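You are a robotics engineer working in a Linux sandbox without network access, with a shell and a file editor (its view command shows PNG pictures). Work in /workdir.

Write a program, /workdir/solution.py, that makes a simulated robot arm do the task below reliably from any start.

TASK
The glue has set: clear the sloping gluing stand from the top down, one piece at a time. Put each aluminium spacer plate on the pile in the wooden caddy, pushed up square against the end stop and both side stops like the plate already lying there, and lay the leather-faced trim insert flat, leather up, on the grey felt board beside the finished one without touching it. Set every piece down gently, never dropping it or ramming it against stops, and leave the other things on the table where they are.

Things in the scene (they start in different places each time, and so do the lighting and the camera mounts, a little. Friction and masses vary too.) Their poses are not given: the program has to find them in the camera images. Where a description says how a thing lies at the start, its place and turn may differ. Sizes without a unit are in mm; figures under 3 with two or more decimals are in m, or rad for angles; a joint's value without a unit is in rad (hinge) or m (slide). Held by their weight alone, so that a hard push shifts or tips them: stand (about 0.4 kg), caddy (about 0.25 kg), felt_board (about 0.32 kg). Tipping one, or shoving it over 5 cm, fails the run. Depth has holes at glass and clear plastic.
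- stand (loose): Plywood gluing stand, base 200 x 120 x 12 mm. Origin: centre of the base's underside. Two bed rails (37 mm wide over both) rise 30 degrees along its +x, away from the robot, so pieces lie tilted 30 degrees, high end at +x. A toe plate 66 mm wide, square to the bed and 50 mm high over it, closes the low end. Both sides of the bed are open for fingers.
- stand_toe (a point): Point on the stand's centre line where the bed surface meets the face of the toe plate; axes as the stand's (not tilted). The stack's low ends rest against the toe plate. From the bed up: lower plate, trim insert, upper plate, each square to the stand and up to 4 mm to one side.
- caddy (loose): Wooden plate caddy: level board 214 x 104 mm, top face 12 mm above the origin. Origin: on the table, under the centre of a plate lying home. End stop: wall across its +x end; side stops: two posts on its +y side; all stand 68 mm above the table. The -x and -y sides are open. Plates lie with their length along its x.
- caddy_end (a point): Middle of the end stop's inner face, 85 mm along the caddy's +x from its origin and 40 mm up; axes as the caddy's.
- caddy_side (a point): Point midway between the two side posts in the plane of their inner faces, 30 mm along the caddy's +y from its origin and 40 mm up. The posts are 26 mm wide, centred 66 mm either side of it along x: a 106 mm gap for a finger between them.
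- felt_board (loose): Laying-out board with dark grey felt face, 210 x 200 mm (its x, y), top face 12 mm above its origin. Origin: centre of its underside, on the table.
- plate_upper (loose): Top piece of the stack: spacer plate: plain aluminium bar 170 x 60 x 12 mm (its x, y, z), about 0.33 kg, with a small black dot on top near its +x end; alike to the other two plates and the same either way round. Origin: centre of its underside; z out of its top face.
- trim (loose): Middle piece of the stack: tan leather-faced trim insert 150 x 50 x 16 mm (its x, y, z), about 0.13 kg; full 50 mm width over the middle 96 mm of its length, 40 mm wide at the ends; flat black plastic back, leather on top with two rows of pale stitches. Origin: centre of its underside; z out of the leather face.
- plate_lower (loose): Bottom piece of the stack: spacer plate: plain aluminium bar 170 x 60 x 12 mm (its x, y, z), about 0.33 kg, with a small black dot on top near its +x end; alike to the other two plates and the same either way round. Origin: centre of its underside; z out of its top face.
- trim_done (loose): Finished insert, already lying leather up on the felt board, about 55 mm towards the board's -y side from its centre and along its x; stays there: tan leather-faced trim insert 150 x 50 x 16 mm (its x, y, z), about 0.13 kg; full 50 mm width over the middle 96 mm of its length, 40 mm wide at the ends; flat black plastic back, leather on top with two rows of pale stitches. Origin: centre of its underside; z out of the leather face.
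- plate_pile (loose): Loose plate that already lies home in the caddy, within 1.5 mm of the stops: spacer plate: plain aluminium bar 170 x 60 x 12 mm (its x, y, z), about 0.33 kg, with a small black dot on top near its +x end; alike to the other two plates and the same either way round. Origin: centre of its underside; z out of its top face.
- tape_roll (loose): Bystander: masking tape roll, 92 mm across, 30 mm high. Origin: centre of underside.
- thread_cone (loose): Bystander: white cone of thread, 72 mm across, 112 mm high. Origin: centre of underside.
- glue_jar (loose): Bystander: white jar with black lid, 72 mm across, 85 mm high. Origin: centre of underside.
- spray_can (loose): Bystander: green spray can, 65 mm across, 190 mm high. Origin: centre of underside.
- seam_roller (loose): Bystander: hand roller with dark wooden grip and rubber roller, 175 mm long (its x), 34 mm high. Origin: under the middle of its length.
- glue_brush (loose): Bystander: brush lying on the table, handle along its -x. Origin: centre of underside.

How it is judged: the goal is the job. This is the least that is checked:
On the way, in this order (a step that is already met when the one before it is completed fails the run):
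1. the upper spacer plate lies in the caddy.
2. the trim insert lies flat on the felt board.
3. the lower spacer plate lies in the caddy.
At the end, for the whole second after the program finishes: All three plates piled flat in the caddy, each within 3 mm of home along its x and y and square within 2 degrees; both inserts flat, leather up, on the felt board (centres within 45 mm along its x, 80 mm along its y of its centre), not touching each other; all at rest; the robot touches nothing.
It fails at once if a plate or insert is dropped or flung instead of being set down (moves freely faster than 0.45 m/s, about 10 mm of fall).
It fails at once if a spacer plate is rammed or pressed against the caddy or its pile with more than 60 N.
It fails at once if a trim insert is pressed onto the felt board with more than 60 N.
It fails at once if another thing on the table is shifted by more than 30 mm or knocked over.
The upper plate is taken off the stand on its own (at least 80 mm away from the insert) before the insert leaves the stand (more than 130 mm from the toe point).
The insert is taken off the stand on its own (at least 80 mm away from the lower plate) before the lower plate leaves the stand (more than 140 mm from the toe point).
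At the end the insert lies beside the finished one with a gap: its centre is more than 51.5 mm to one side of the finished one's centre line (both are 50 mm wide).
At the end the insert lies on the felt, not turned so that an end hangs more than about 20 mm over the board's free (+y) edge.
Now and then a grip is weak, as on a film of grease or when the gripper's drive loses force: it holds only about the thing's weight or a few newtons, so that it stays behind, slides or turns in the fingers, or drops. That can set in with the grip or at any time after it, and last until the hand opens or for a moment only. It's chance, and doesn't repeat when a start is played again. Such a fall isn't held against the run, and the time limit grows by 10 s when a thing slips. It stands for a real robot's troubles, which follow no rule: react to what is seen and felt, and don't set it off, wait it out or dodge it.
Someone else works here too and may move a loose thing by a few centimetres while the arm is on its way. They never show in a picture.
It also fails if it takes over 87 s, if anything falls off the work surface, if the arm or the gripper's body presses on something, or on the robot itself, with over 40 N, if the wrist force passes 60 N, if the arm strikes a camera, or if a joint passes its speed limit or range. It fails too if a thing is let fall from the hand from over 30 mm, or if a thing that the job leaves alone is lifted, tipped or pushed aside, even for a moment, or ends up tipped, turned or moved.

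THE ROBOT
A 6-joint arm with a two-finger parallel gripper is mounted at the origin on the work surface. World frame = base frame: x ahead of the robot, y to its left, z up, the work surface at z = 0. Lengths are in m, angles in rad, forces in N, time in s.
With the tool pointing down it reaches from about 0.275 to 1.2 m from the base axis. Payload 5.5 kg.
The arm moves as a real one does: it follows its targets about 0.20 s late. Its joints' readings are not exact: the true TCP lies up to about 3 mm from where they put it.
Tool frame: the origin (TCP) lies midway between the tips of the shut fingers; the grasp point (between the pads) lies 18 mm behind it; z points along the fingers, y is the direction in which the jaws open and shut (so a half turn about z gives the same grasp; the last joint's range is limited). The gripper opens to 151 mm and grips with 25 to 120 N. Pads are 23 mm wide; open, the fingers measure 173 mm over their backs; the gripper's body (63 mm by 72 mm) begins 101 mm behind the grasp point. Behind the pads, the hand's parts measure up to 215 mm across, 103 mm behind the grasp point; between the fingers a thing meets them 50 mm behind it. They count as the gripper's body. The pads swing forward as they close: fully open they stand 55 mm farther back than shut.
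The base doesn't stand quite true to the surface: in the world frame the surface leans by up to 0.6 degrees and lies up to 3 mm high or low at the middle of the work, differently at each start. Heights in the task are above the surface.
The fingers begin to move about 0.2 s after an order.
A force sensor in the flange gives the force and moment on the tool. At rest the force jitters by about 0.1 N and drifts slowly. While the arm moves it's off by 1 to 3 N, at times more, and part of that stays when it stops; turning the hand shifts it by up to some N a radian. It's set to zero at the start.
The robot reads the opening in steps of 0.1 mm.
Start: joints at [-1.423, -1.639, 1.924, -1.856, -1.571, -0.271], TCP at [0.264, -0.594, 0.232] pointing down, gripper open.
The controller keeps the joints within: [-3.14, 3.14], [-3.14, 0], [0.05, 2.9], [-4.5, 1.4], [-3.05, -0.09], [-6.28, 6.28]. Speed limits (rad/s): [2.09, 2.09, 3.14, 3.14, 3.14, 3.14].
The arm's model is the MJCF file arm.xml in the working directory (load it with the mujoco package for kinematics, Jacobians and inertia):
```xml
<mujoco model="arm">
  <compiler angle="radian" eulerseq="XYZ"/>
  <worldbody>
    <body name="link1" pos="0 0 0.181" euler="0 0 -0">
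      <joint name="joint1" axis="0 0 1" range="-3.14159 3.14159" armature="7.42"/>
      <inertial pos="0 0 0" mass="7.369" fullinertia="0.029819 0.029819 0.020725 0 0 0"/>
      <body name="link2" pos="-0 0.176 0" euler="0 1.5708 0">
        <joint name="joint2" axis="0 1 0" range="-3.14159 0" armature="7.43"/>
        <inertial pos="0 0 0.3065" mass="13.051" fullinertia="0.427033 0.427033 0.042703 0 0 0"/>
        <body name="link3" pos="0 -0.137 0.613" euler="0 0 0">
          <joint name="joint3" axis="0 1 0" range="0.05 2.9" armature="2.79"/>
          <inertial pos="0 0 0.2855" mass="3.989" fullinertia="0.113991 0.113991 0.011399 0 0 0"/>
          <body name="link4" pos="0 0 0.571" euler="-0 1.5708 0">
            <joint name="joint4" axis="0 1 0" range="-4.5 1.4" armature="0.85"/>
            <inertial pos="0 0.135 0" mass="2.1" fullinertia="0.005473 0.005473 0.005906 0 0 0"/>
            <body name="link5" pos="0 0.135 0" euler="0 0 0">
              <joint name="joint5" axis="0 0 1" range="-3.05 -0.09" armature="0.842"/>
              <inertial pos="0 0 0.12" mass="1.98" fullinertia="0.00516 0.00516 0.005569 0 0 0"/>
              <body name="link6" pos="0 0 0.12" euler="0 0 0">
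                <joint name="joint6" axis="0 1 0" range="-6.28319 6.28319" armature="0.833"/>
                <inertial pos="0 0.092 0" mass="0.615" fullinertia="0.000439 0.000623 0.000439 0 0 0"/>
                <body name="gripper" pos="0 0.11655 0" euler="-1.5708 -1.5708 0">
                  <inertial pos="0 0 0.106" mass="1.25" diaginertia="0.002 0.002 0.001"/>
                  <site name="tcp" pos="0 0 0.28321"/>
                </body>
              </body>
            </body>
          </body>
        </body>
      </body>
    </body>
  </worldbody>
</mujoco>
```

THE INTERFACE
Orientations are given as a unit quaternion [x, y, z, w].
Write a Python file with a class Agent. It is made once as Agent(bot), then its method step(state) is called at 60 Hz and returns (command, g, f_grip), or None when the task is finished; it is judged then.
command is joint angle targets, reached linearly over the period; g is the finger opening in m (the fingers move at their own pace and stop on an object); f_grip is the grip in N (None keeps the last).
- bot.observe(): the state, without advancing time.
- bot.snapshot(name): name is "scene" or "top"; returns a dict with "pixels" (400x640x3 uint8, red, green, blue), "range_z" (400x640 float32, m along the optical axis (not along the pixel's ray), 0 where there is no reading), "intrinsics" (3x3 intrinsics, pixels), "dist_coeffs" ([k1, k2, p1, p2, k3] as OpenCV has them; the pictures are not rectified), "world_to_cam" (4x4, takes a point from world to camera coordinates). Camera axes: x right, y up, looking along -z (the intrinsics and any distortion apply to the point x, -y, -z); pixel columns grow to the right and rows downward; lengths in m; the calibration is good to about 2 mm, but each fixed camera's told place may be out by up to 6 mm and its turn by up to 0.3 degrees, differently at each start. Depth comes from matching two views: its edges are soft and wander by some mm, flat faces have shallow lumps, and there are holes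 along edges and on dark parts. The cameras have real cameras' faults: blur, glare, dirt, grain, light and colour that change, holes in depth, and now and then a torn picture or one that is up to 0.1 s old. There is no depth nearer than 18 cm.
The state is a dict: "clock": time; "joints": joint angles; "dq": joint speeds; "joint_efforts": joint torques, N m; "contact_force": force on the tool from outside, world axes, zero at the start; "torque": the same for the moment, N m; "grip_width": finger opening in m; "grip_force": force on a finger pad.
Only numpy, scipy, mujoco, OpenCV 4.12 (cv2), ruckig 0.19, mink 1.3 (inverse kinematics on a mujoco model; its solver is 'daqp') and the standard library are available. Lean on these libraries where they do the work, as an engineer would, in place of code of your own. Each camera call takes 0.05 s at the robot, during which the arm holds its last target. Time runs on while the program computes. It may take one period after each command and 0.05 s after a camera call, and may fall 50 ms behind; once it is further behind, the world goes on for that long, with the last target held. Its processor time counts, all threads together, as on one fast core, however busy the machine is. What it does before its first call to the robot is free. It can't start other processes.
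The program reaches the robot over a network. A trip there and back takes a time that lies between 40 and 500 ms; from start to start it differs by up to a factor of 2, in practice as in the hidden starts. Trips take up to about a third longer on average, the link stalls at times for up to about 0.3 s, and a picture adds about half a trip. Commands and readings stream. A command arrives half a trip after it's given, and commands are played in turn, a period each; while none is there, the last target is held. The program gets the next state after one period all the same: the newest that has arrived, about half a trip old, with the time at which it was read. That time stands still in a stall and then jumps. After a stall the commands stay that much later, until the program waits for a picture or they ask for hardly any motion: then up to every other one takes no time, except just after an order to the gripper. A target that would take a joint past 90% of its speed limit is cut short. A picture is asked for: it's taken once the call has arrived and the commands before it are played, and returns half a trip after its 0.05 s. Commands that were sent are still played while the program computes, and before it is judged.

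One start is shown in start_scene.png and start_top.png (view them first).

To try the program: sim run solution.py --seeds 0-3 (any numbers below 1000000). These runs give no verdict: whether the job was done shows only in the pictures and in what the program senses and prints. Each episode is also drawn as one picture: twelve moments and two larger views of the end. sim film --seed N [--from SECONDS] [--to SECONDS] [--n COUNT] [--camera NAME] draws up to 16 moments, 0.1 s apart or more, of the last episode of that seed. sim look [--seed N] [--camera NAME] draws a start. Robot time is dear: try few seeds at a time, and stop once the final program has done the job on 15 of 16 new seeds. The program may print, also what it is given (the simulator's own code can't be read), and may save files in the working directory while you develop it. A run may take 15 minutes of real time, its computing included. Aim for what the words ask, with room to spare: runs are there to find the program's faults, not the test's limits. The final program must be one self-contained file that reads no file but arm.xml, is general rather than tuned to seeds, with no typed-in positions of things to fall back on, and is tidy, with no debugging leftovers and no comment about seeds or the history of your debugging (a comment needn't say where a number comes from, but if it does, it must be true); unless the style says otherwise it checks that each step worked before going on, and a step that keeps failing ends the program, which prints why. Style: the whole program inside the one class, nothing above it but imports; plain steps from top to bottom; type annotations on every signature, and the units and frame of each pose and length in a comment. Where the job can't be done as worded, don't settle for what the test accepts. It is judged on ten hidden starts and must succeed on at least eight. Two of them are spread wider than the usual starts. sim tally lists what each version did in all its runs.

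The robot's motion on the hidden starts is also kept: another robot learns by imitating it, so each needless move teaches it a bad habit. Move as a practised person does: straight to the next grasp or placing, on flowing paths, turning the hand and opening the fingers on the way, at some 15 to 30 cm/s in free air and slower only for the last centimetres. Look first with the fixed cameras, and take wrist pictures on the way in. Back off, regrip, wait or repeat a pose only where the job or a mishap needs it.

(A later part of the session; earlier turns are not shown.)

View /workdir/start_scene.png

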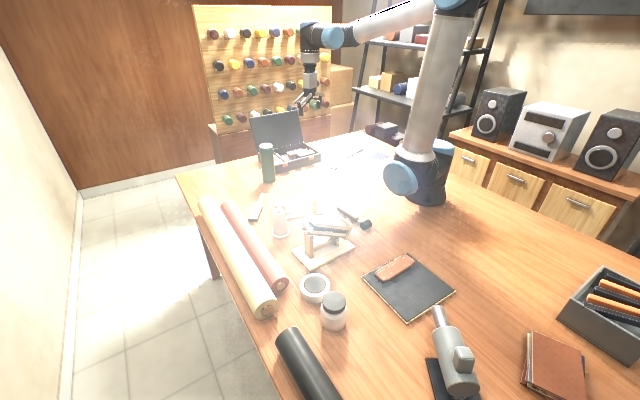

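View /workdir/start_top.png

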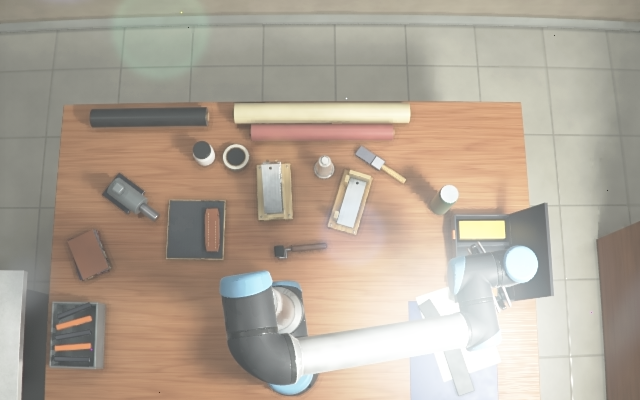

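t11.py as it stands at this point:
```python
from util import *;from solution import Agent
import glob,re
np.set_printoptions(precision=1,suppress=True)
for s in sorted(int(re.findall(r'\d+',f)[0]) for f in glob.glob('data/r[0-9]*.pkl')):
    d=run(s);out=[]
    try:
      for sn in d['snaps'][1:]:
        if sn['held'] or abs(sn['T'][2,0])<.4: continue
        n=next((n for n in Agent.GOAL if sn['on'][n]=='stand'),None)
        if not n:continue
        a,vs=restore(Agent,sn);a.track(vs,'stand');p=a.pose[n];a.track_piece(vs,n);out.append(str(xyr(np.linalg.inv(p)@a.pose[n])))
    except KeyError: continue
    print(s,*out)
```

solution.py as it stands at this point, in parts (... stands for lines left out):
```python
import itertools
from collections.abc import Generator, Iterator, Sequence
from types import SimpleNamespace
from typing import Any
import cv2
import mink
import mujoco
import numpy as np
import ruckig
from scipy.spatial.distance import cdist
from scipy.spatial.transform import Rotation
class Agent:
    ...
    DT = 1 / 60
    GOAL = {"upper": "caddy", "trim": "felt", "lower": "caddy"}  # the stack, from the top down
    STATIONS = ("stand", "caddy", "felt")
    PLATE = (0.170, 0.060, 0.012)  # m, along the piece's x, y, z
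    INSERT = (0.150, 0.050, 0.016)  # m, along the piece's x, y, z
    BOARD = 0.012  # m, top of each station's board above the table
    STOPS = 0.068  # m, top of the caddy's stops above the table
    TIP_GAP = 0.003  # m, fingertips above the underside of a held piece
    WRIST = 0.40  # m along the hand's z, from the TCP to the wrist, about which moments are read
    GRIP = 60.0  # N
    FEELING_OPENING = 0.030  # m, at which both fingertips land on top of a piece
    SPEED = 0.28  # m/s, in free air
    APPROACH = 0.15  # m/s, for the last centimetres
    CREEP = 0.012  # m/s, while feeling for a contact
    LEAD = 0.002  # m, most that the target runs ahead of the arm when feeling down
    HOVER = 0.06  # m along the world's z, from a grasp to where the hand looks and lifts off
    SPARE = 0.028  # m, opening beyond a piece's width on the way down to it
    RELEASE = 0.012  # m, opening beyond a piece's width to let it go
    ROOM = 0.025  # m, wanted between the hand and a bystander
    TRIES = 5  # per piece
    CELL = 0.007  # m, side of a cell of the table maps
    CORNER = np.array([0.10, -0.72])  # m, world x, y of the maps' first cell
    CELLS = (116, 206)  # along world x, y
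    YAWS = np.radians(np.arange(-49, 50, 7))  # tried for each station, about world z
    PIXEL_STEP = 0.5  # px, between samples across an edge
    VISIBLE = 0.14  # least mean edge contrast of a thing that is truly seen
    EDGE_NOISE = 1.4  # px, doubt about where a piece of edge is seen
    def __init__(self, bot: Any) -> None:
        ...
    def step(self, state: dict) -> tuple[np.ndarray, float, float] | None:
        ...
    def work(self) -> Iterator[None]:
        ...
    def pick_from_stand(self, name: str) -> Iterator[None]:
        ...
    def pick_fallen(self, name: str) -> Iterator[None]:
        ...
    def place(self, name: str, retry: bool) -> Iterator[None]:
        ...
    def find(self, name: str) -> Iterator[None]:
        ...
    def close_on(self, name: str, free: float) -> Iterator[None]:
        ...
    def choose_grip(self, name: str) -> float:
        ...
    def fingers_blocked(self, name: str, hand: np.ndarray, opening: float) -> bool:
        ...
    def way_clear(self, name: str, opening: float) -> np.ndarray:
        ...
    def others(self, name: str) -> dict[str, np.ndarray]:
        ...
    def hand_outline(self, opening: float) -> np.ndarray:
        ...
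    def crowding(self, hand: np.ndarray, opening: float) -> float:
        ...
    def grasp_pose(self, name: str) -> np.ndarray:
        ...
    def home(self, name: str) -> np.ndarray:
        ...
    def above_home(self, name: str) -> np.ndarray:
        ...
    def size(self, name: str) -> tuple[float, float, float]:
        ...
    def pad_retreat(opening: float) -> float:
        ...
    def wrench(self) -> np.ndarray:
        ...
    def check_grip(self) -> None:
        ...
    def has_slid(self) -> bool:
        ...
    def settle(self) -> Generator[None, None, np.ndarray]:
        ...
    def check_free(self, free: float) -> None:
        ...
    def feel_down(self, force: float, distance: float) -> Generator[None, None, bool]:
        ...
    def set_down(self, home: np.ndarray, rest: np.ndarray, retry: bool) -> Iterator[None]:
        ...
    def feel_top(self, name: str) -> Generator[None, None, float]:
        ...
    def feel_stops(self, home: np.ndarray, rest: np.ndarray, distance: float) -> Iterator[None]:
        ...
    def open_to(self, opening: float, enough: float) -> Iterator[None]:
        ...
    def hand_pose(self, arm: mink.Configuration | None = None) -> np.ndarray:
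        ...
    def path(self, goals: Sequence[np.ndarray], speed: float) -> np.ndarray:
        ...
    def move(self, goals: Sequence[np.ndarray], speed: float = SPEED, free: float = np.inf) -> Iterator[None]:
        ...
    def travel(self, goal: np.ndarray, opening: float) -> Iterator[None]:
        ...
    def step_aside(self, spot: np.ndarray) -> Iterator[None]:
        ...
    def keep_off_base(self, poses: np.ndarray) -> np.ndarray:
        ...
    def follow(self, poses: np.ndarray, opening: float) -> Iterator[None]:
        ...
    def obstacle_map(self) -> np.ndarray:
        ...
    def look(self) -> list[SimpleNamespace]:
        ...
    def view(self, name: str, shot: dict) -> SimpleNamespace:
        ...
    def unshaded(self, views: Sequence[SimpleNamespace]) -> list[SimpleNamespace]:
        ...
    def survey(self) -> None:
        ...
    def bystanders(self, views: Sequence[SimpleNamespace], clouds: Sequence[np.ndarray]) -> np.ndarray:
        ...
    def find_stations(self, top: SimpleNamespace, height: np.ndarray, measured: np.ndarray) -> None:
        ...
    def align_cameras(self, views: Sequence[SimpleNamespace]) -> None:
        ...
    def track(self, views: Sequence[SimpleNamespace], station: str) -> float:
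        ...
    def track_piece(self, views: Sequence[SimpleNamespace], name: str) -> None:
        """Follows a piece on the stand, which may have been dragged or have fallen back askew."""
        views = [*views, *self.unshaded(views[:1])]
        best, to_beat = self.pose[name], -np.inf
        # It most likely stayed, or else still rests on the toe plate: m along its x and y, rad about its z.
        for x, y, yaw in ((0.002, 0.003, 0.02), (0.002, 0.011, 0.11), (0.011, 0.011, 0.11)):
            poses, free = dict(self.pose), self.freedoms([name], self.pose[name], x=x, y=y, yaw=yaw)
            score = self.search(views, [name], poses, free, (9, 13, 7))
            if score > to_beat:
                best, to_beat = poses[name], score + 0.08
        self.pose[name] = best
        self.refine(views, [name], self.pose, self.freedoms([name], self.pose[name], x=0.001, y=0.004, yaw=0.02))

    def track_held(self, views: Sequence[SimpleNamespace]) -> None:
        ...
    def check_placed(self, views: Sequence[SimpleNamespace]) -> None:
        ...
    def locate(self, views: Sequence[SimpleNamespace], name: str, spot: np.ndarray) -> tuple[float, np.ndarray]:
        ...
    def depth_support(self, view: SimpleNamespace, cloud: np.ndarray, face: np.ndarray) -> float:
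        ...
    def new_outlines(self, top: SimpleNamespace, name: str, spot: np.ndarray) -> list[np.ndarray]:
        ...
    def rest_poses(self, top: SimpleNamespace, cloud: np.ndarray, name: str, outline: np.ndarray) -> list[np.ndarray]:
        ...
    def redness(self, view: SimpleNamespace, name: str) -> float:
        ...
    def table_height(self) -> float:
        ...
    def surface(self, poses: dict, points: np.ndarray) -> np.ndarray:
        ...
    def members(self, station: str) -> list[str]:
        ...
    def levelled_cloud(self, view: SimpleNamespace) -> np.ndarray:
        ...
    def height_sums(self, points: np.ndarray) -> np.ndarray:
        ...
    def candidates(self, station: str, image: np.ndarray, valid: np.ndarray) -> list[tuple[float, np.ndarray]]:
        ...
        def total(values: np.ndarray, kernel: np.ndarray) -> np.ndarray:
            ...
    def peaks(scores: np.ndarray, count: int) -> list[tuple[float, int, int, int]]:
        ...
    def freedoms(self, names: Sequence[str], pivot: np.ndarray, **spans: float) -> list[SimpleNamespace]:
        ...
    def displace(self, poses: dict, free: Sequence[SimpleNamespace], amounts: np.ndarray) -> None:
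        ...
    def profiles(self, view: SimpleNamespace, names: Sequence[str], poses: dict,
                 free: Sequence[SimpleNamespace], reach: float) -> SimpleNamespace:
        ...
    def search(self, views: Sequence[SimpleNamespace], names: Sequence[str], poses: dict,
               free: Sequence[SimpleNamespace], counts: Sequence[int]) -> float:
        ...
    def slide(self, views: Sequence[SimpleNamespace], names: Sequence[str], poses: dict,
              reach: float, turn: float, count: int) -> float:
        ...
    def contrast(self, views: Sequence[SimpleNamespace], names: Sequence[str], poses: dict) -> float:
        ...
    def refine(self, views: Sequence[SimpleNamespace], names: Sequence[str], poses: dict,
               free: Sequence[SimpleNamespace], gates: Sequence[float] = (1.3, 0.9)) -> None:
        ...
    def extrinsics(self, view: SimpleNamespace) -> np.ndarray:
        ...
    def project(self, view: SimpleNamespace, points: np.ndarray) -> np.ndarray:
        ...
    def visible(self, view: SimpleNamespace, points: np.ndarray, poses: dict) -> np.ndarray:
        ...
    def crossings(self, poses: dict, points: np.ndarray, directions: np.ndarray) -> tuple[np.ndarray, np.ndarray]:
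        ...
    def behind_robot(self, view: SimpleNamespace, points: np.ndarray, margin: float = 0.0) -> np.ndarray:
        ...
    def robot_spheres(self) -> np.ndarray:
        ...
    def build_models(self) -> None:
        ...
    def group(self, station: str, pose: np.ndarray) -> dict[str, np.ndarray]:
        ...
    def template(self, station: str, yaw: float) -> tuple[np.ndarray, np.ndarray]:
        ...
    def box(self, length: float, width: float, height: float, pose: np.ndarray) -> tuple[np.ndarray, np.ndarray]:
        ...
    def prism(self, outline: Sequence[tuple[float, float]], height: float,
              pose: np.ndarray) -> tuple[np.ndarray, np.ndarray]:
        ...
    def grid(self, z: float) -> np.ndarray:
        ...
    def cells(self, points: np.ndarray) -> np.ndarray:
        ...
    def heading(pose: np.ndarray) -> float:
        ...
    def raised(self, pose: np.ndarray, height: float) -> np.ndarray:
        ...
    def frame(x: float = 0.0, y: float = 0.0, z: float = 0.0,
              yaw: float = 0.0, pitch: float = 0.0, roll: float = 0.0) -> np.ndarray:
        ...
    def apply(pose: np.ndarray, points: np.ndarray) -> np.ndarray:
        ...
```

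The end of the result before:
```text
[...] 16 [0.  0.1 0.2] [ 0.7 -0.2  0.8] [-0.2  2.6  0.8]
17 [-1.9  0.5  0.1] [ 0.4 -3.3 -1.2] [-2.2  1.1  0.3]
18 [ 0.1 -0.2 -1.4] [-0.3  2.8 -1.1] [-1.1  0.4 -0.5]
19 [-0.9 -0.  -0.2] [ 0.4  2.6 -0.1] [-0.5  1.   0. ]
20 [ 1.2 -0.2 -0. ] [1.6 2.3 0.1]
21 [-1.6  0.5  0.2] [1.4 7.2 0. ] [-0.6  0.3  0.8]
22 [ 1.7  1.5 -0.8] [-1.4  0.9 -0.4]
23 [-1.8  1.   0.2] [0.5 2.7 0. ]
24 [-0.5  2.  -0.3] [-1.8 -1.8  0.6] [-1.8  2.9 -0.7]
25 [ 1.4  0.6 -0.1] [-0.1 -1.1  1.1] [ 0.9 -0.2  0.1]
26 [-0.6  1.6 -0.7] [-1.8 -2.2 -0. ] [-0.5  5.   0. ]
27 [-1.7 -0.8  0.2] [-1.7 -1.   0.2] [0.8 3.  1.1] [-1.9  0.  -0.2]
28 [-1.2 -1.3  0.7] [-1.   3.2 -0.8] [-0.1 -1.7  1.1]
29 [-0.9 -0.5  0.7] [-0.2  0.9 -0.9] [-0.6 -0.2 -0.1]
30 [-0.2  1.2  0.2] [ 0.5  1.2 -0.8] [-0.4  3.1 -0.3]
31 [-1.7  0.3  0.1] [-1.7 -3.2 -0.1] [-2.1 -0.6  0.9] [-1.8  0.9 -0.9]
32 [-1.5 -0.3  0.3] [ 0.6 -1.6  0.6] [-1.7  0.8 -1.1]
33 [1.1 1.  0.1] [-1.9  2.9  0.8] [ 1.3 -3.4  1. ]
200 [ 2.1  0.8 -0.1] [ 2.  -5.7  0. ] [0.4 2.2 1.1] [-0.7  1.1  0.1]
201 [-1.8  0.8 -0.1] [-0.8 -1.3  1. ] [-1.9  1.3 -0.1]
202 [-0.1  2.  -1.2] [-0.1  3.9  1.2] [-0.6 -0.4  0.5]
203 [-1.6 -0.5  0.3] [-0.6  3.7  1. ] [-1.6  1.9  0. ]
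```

```bash
cd /workdir && export OPENBLAS_NUM_THREADS=1 && python - <<'E'
t=open('solution.py').read()
i=t.index("        best, to_beat = self.pose[name], -np.inf");j=t.index("            poses, free = dict(self.pose), self.freedoms([name], self.pose[name], x=x")
t=t[:i]+'''        # It has most likely stayed, or else still rests on the toe plate.
        best, to_beat = self.pose[name], self.slide(views, [name], dict(self.pose), 0.003, 0.02, 5) + 0.08
        for x in (0.001, 0.011):  # m, along the piece's x
'''+t[j:].replace("x=x, y=y, yaw=yaw)\n            score = self.search(views, [name], poses, free, (9, 13, 7))","x=x, y=0.011, yaw=0.11)\n            score = self.search(views, [name], poses, free, (13, 13, 7))")
open('solution.py','w').write(t)
E
python t11.py > a.txt; sed 's/from solution/from v_before2/' t11.py > t12.py; python t12.py > b.txt; diff a.txt b.txt; cat a.txt | head -16
```

```text
4c4
< 4 [-0.1  1.8  0.4] [-0.8 -8.2  2.3] [-0.3  1.   0.2]
---
> 4 [-0.1  1.8  0.4] [ 0.1 -8.   2.4] [-0.3  1.   0.2]
7c7
< 7 [ 0.1 -0.2 -0. ] [ 0.6  4.9 -2.2] [-0.1  0.2 -0.1] [-0.2  1.3  0.1]
---
> 7 [ 0.1 -0.2 -0. ] [ 0.2  4.9 -2.2] [-0.1  0.2 -0.1] [-0.2  1.3  0.1]
9c9
< 9 [-0.   1.3  0.1] [ 1.2  4.8 -0. ] [ 0.  -0.8 -0.1]
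---
> 9 [-0.   1.3  0.1] [ 7.1  5.1 -0. ] [ 0.  -0.8 -0.1]
12c12
< 12 [-0.   1.9  0.7] [-0.2 -2.9 -0.2] [0.8 9.  0.2] [0.2 2.5 0.3]
---
> 12 [-0.   1.9  0.7] [-0.2 -2.9 -0.2] [-3.4  8.7  0.2] [0.2 2.5 0.3]
14c14
< 14 [0.1 0.3 0.1] [ 0.1  0.2 -0.1] [-0.2  4.7  2. ] [-0.3  0.2 -0.2]
---
> 14 [0.1 0.3 0.1] [ 0.1  0.2 -0.1] [-0.   4.7  2. ] [-0.3  0.2 -0.2]
21c21
< 21 [0.1 1.  0.2] [0.9 7.2 0. ] [-0.1  0.7  0.2]
---
> 21 [0.1 1.  0.2] [1.7 7.3 0. ] [-0.1  0.7  0.2]
34c34
< 200 [ 0.1  0.6 -0. ] [ 1.  -5.7  0. ] [-0.   2.2  0.2] [-0.3  1.   0.1]
---
> 200 [ 0.1  0.6 -0. ] [ 8.9 -5.7  0. ] [-0.   2.2  0.2] [-0.3  1.   0.1]
1 [ 0.3 -1.1  0.2]
2 [0.2 1.1 0. ] [0.1 0.4 0. ] [-0.4  0.8 -0. ]
3 [0.1 0.1 0.2] [0.3 0.2 0.2] [-0.1 -0.3  0.2]
4 [-0.1  1.8  0.4] [-0.8 -8.2  2.3] [-0.3  1.   0.2]
5 [0.3 0.6 0. ] [-0.2  0.9  0. ] [-0.4  1.3  0.1]
6 [0.2 1.1 0.2] [-0.2 -0.9 -0. ] [-0.   1.2  0.1]
7 [ 0.1 -0.2 -0. ] [ 0.6  4.9 -2.2] [-0.1  0.2 -0.1] [-0.2  1.3  0.1]
8 [0.1 0.  0. ] [-0.1 -2.  -0.2] [-0.   0.1 -0.2]
9 [-0.   1.3  0.1] [ 1.2  4.8 -0. ] [ 0.  -0.8 -0.1]
10 [-0.1  0.5  0.1] [ 0.1 -3.3 -0.3] [-0.3  2.  -0. ]
11 [0.  0.4 0. ] [-0.   3.3  0.2] [-0.4 -0.5 -0.2]
12 [-0.   1.9  0.7] [-0.2 -2.9 -0.2] [0.8 9.  0.2] [0.2 2.5 0.3]
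13 [0.2 0.6 0.1] [ 0.2  1.  -0.1] [-0.1  1.2 -0. ]
14 [0.1 0.3 0.1] [ 0.1  0.2 -0.1] [-0.2  4.7  2. ] [-0.3  0.2 -0.2]
15 [0.1 0.4 0.1] [-0.  -0.2  0.1] [-0.2 -1.   0.1]
16 [ 0.4  0.2 -0. ] [0.3 0.3 0.1] [-0.2  3.   0.1]
```

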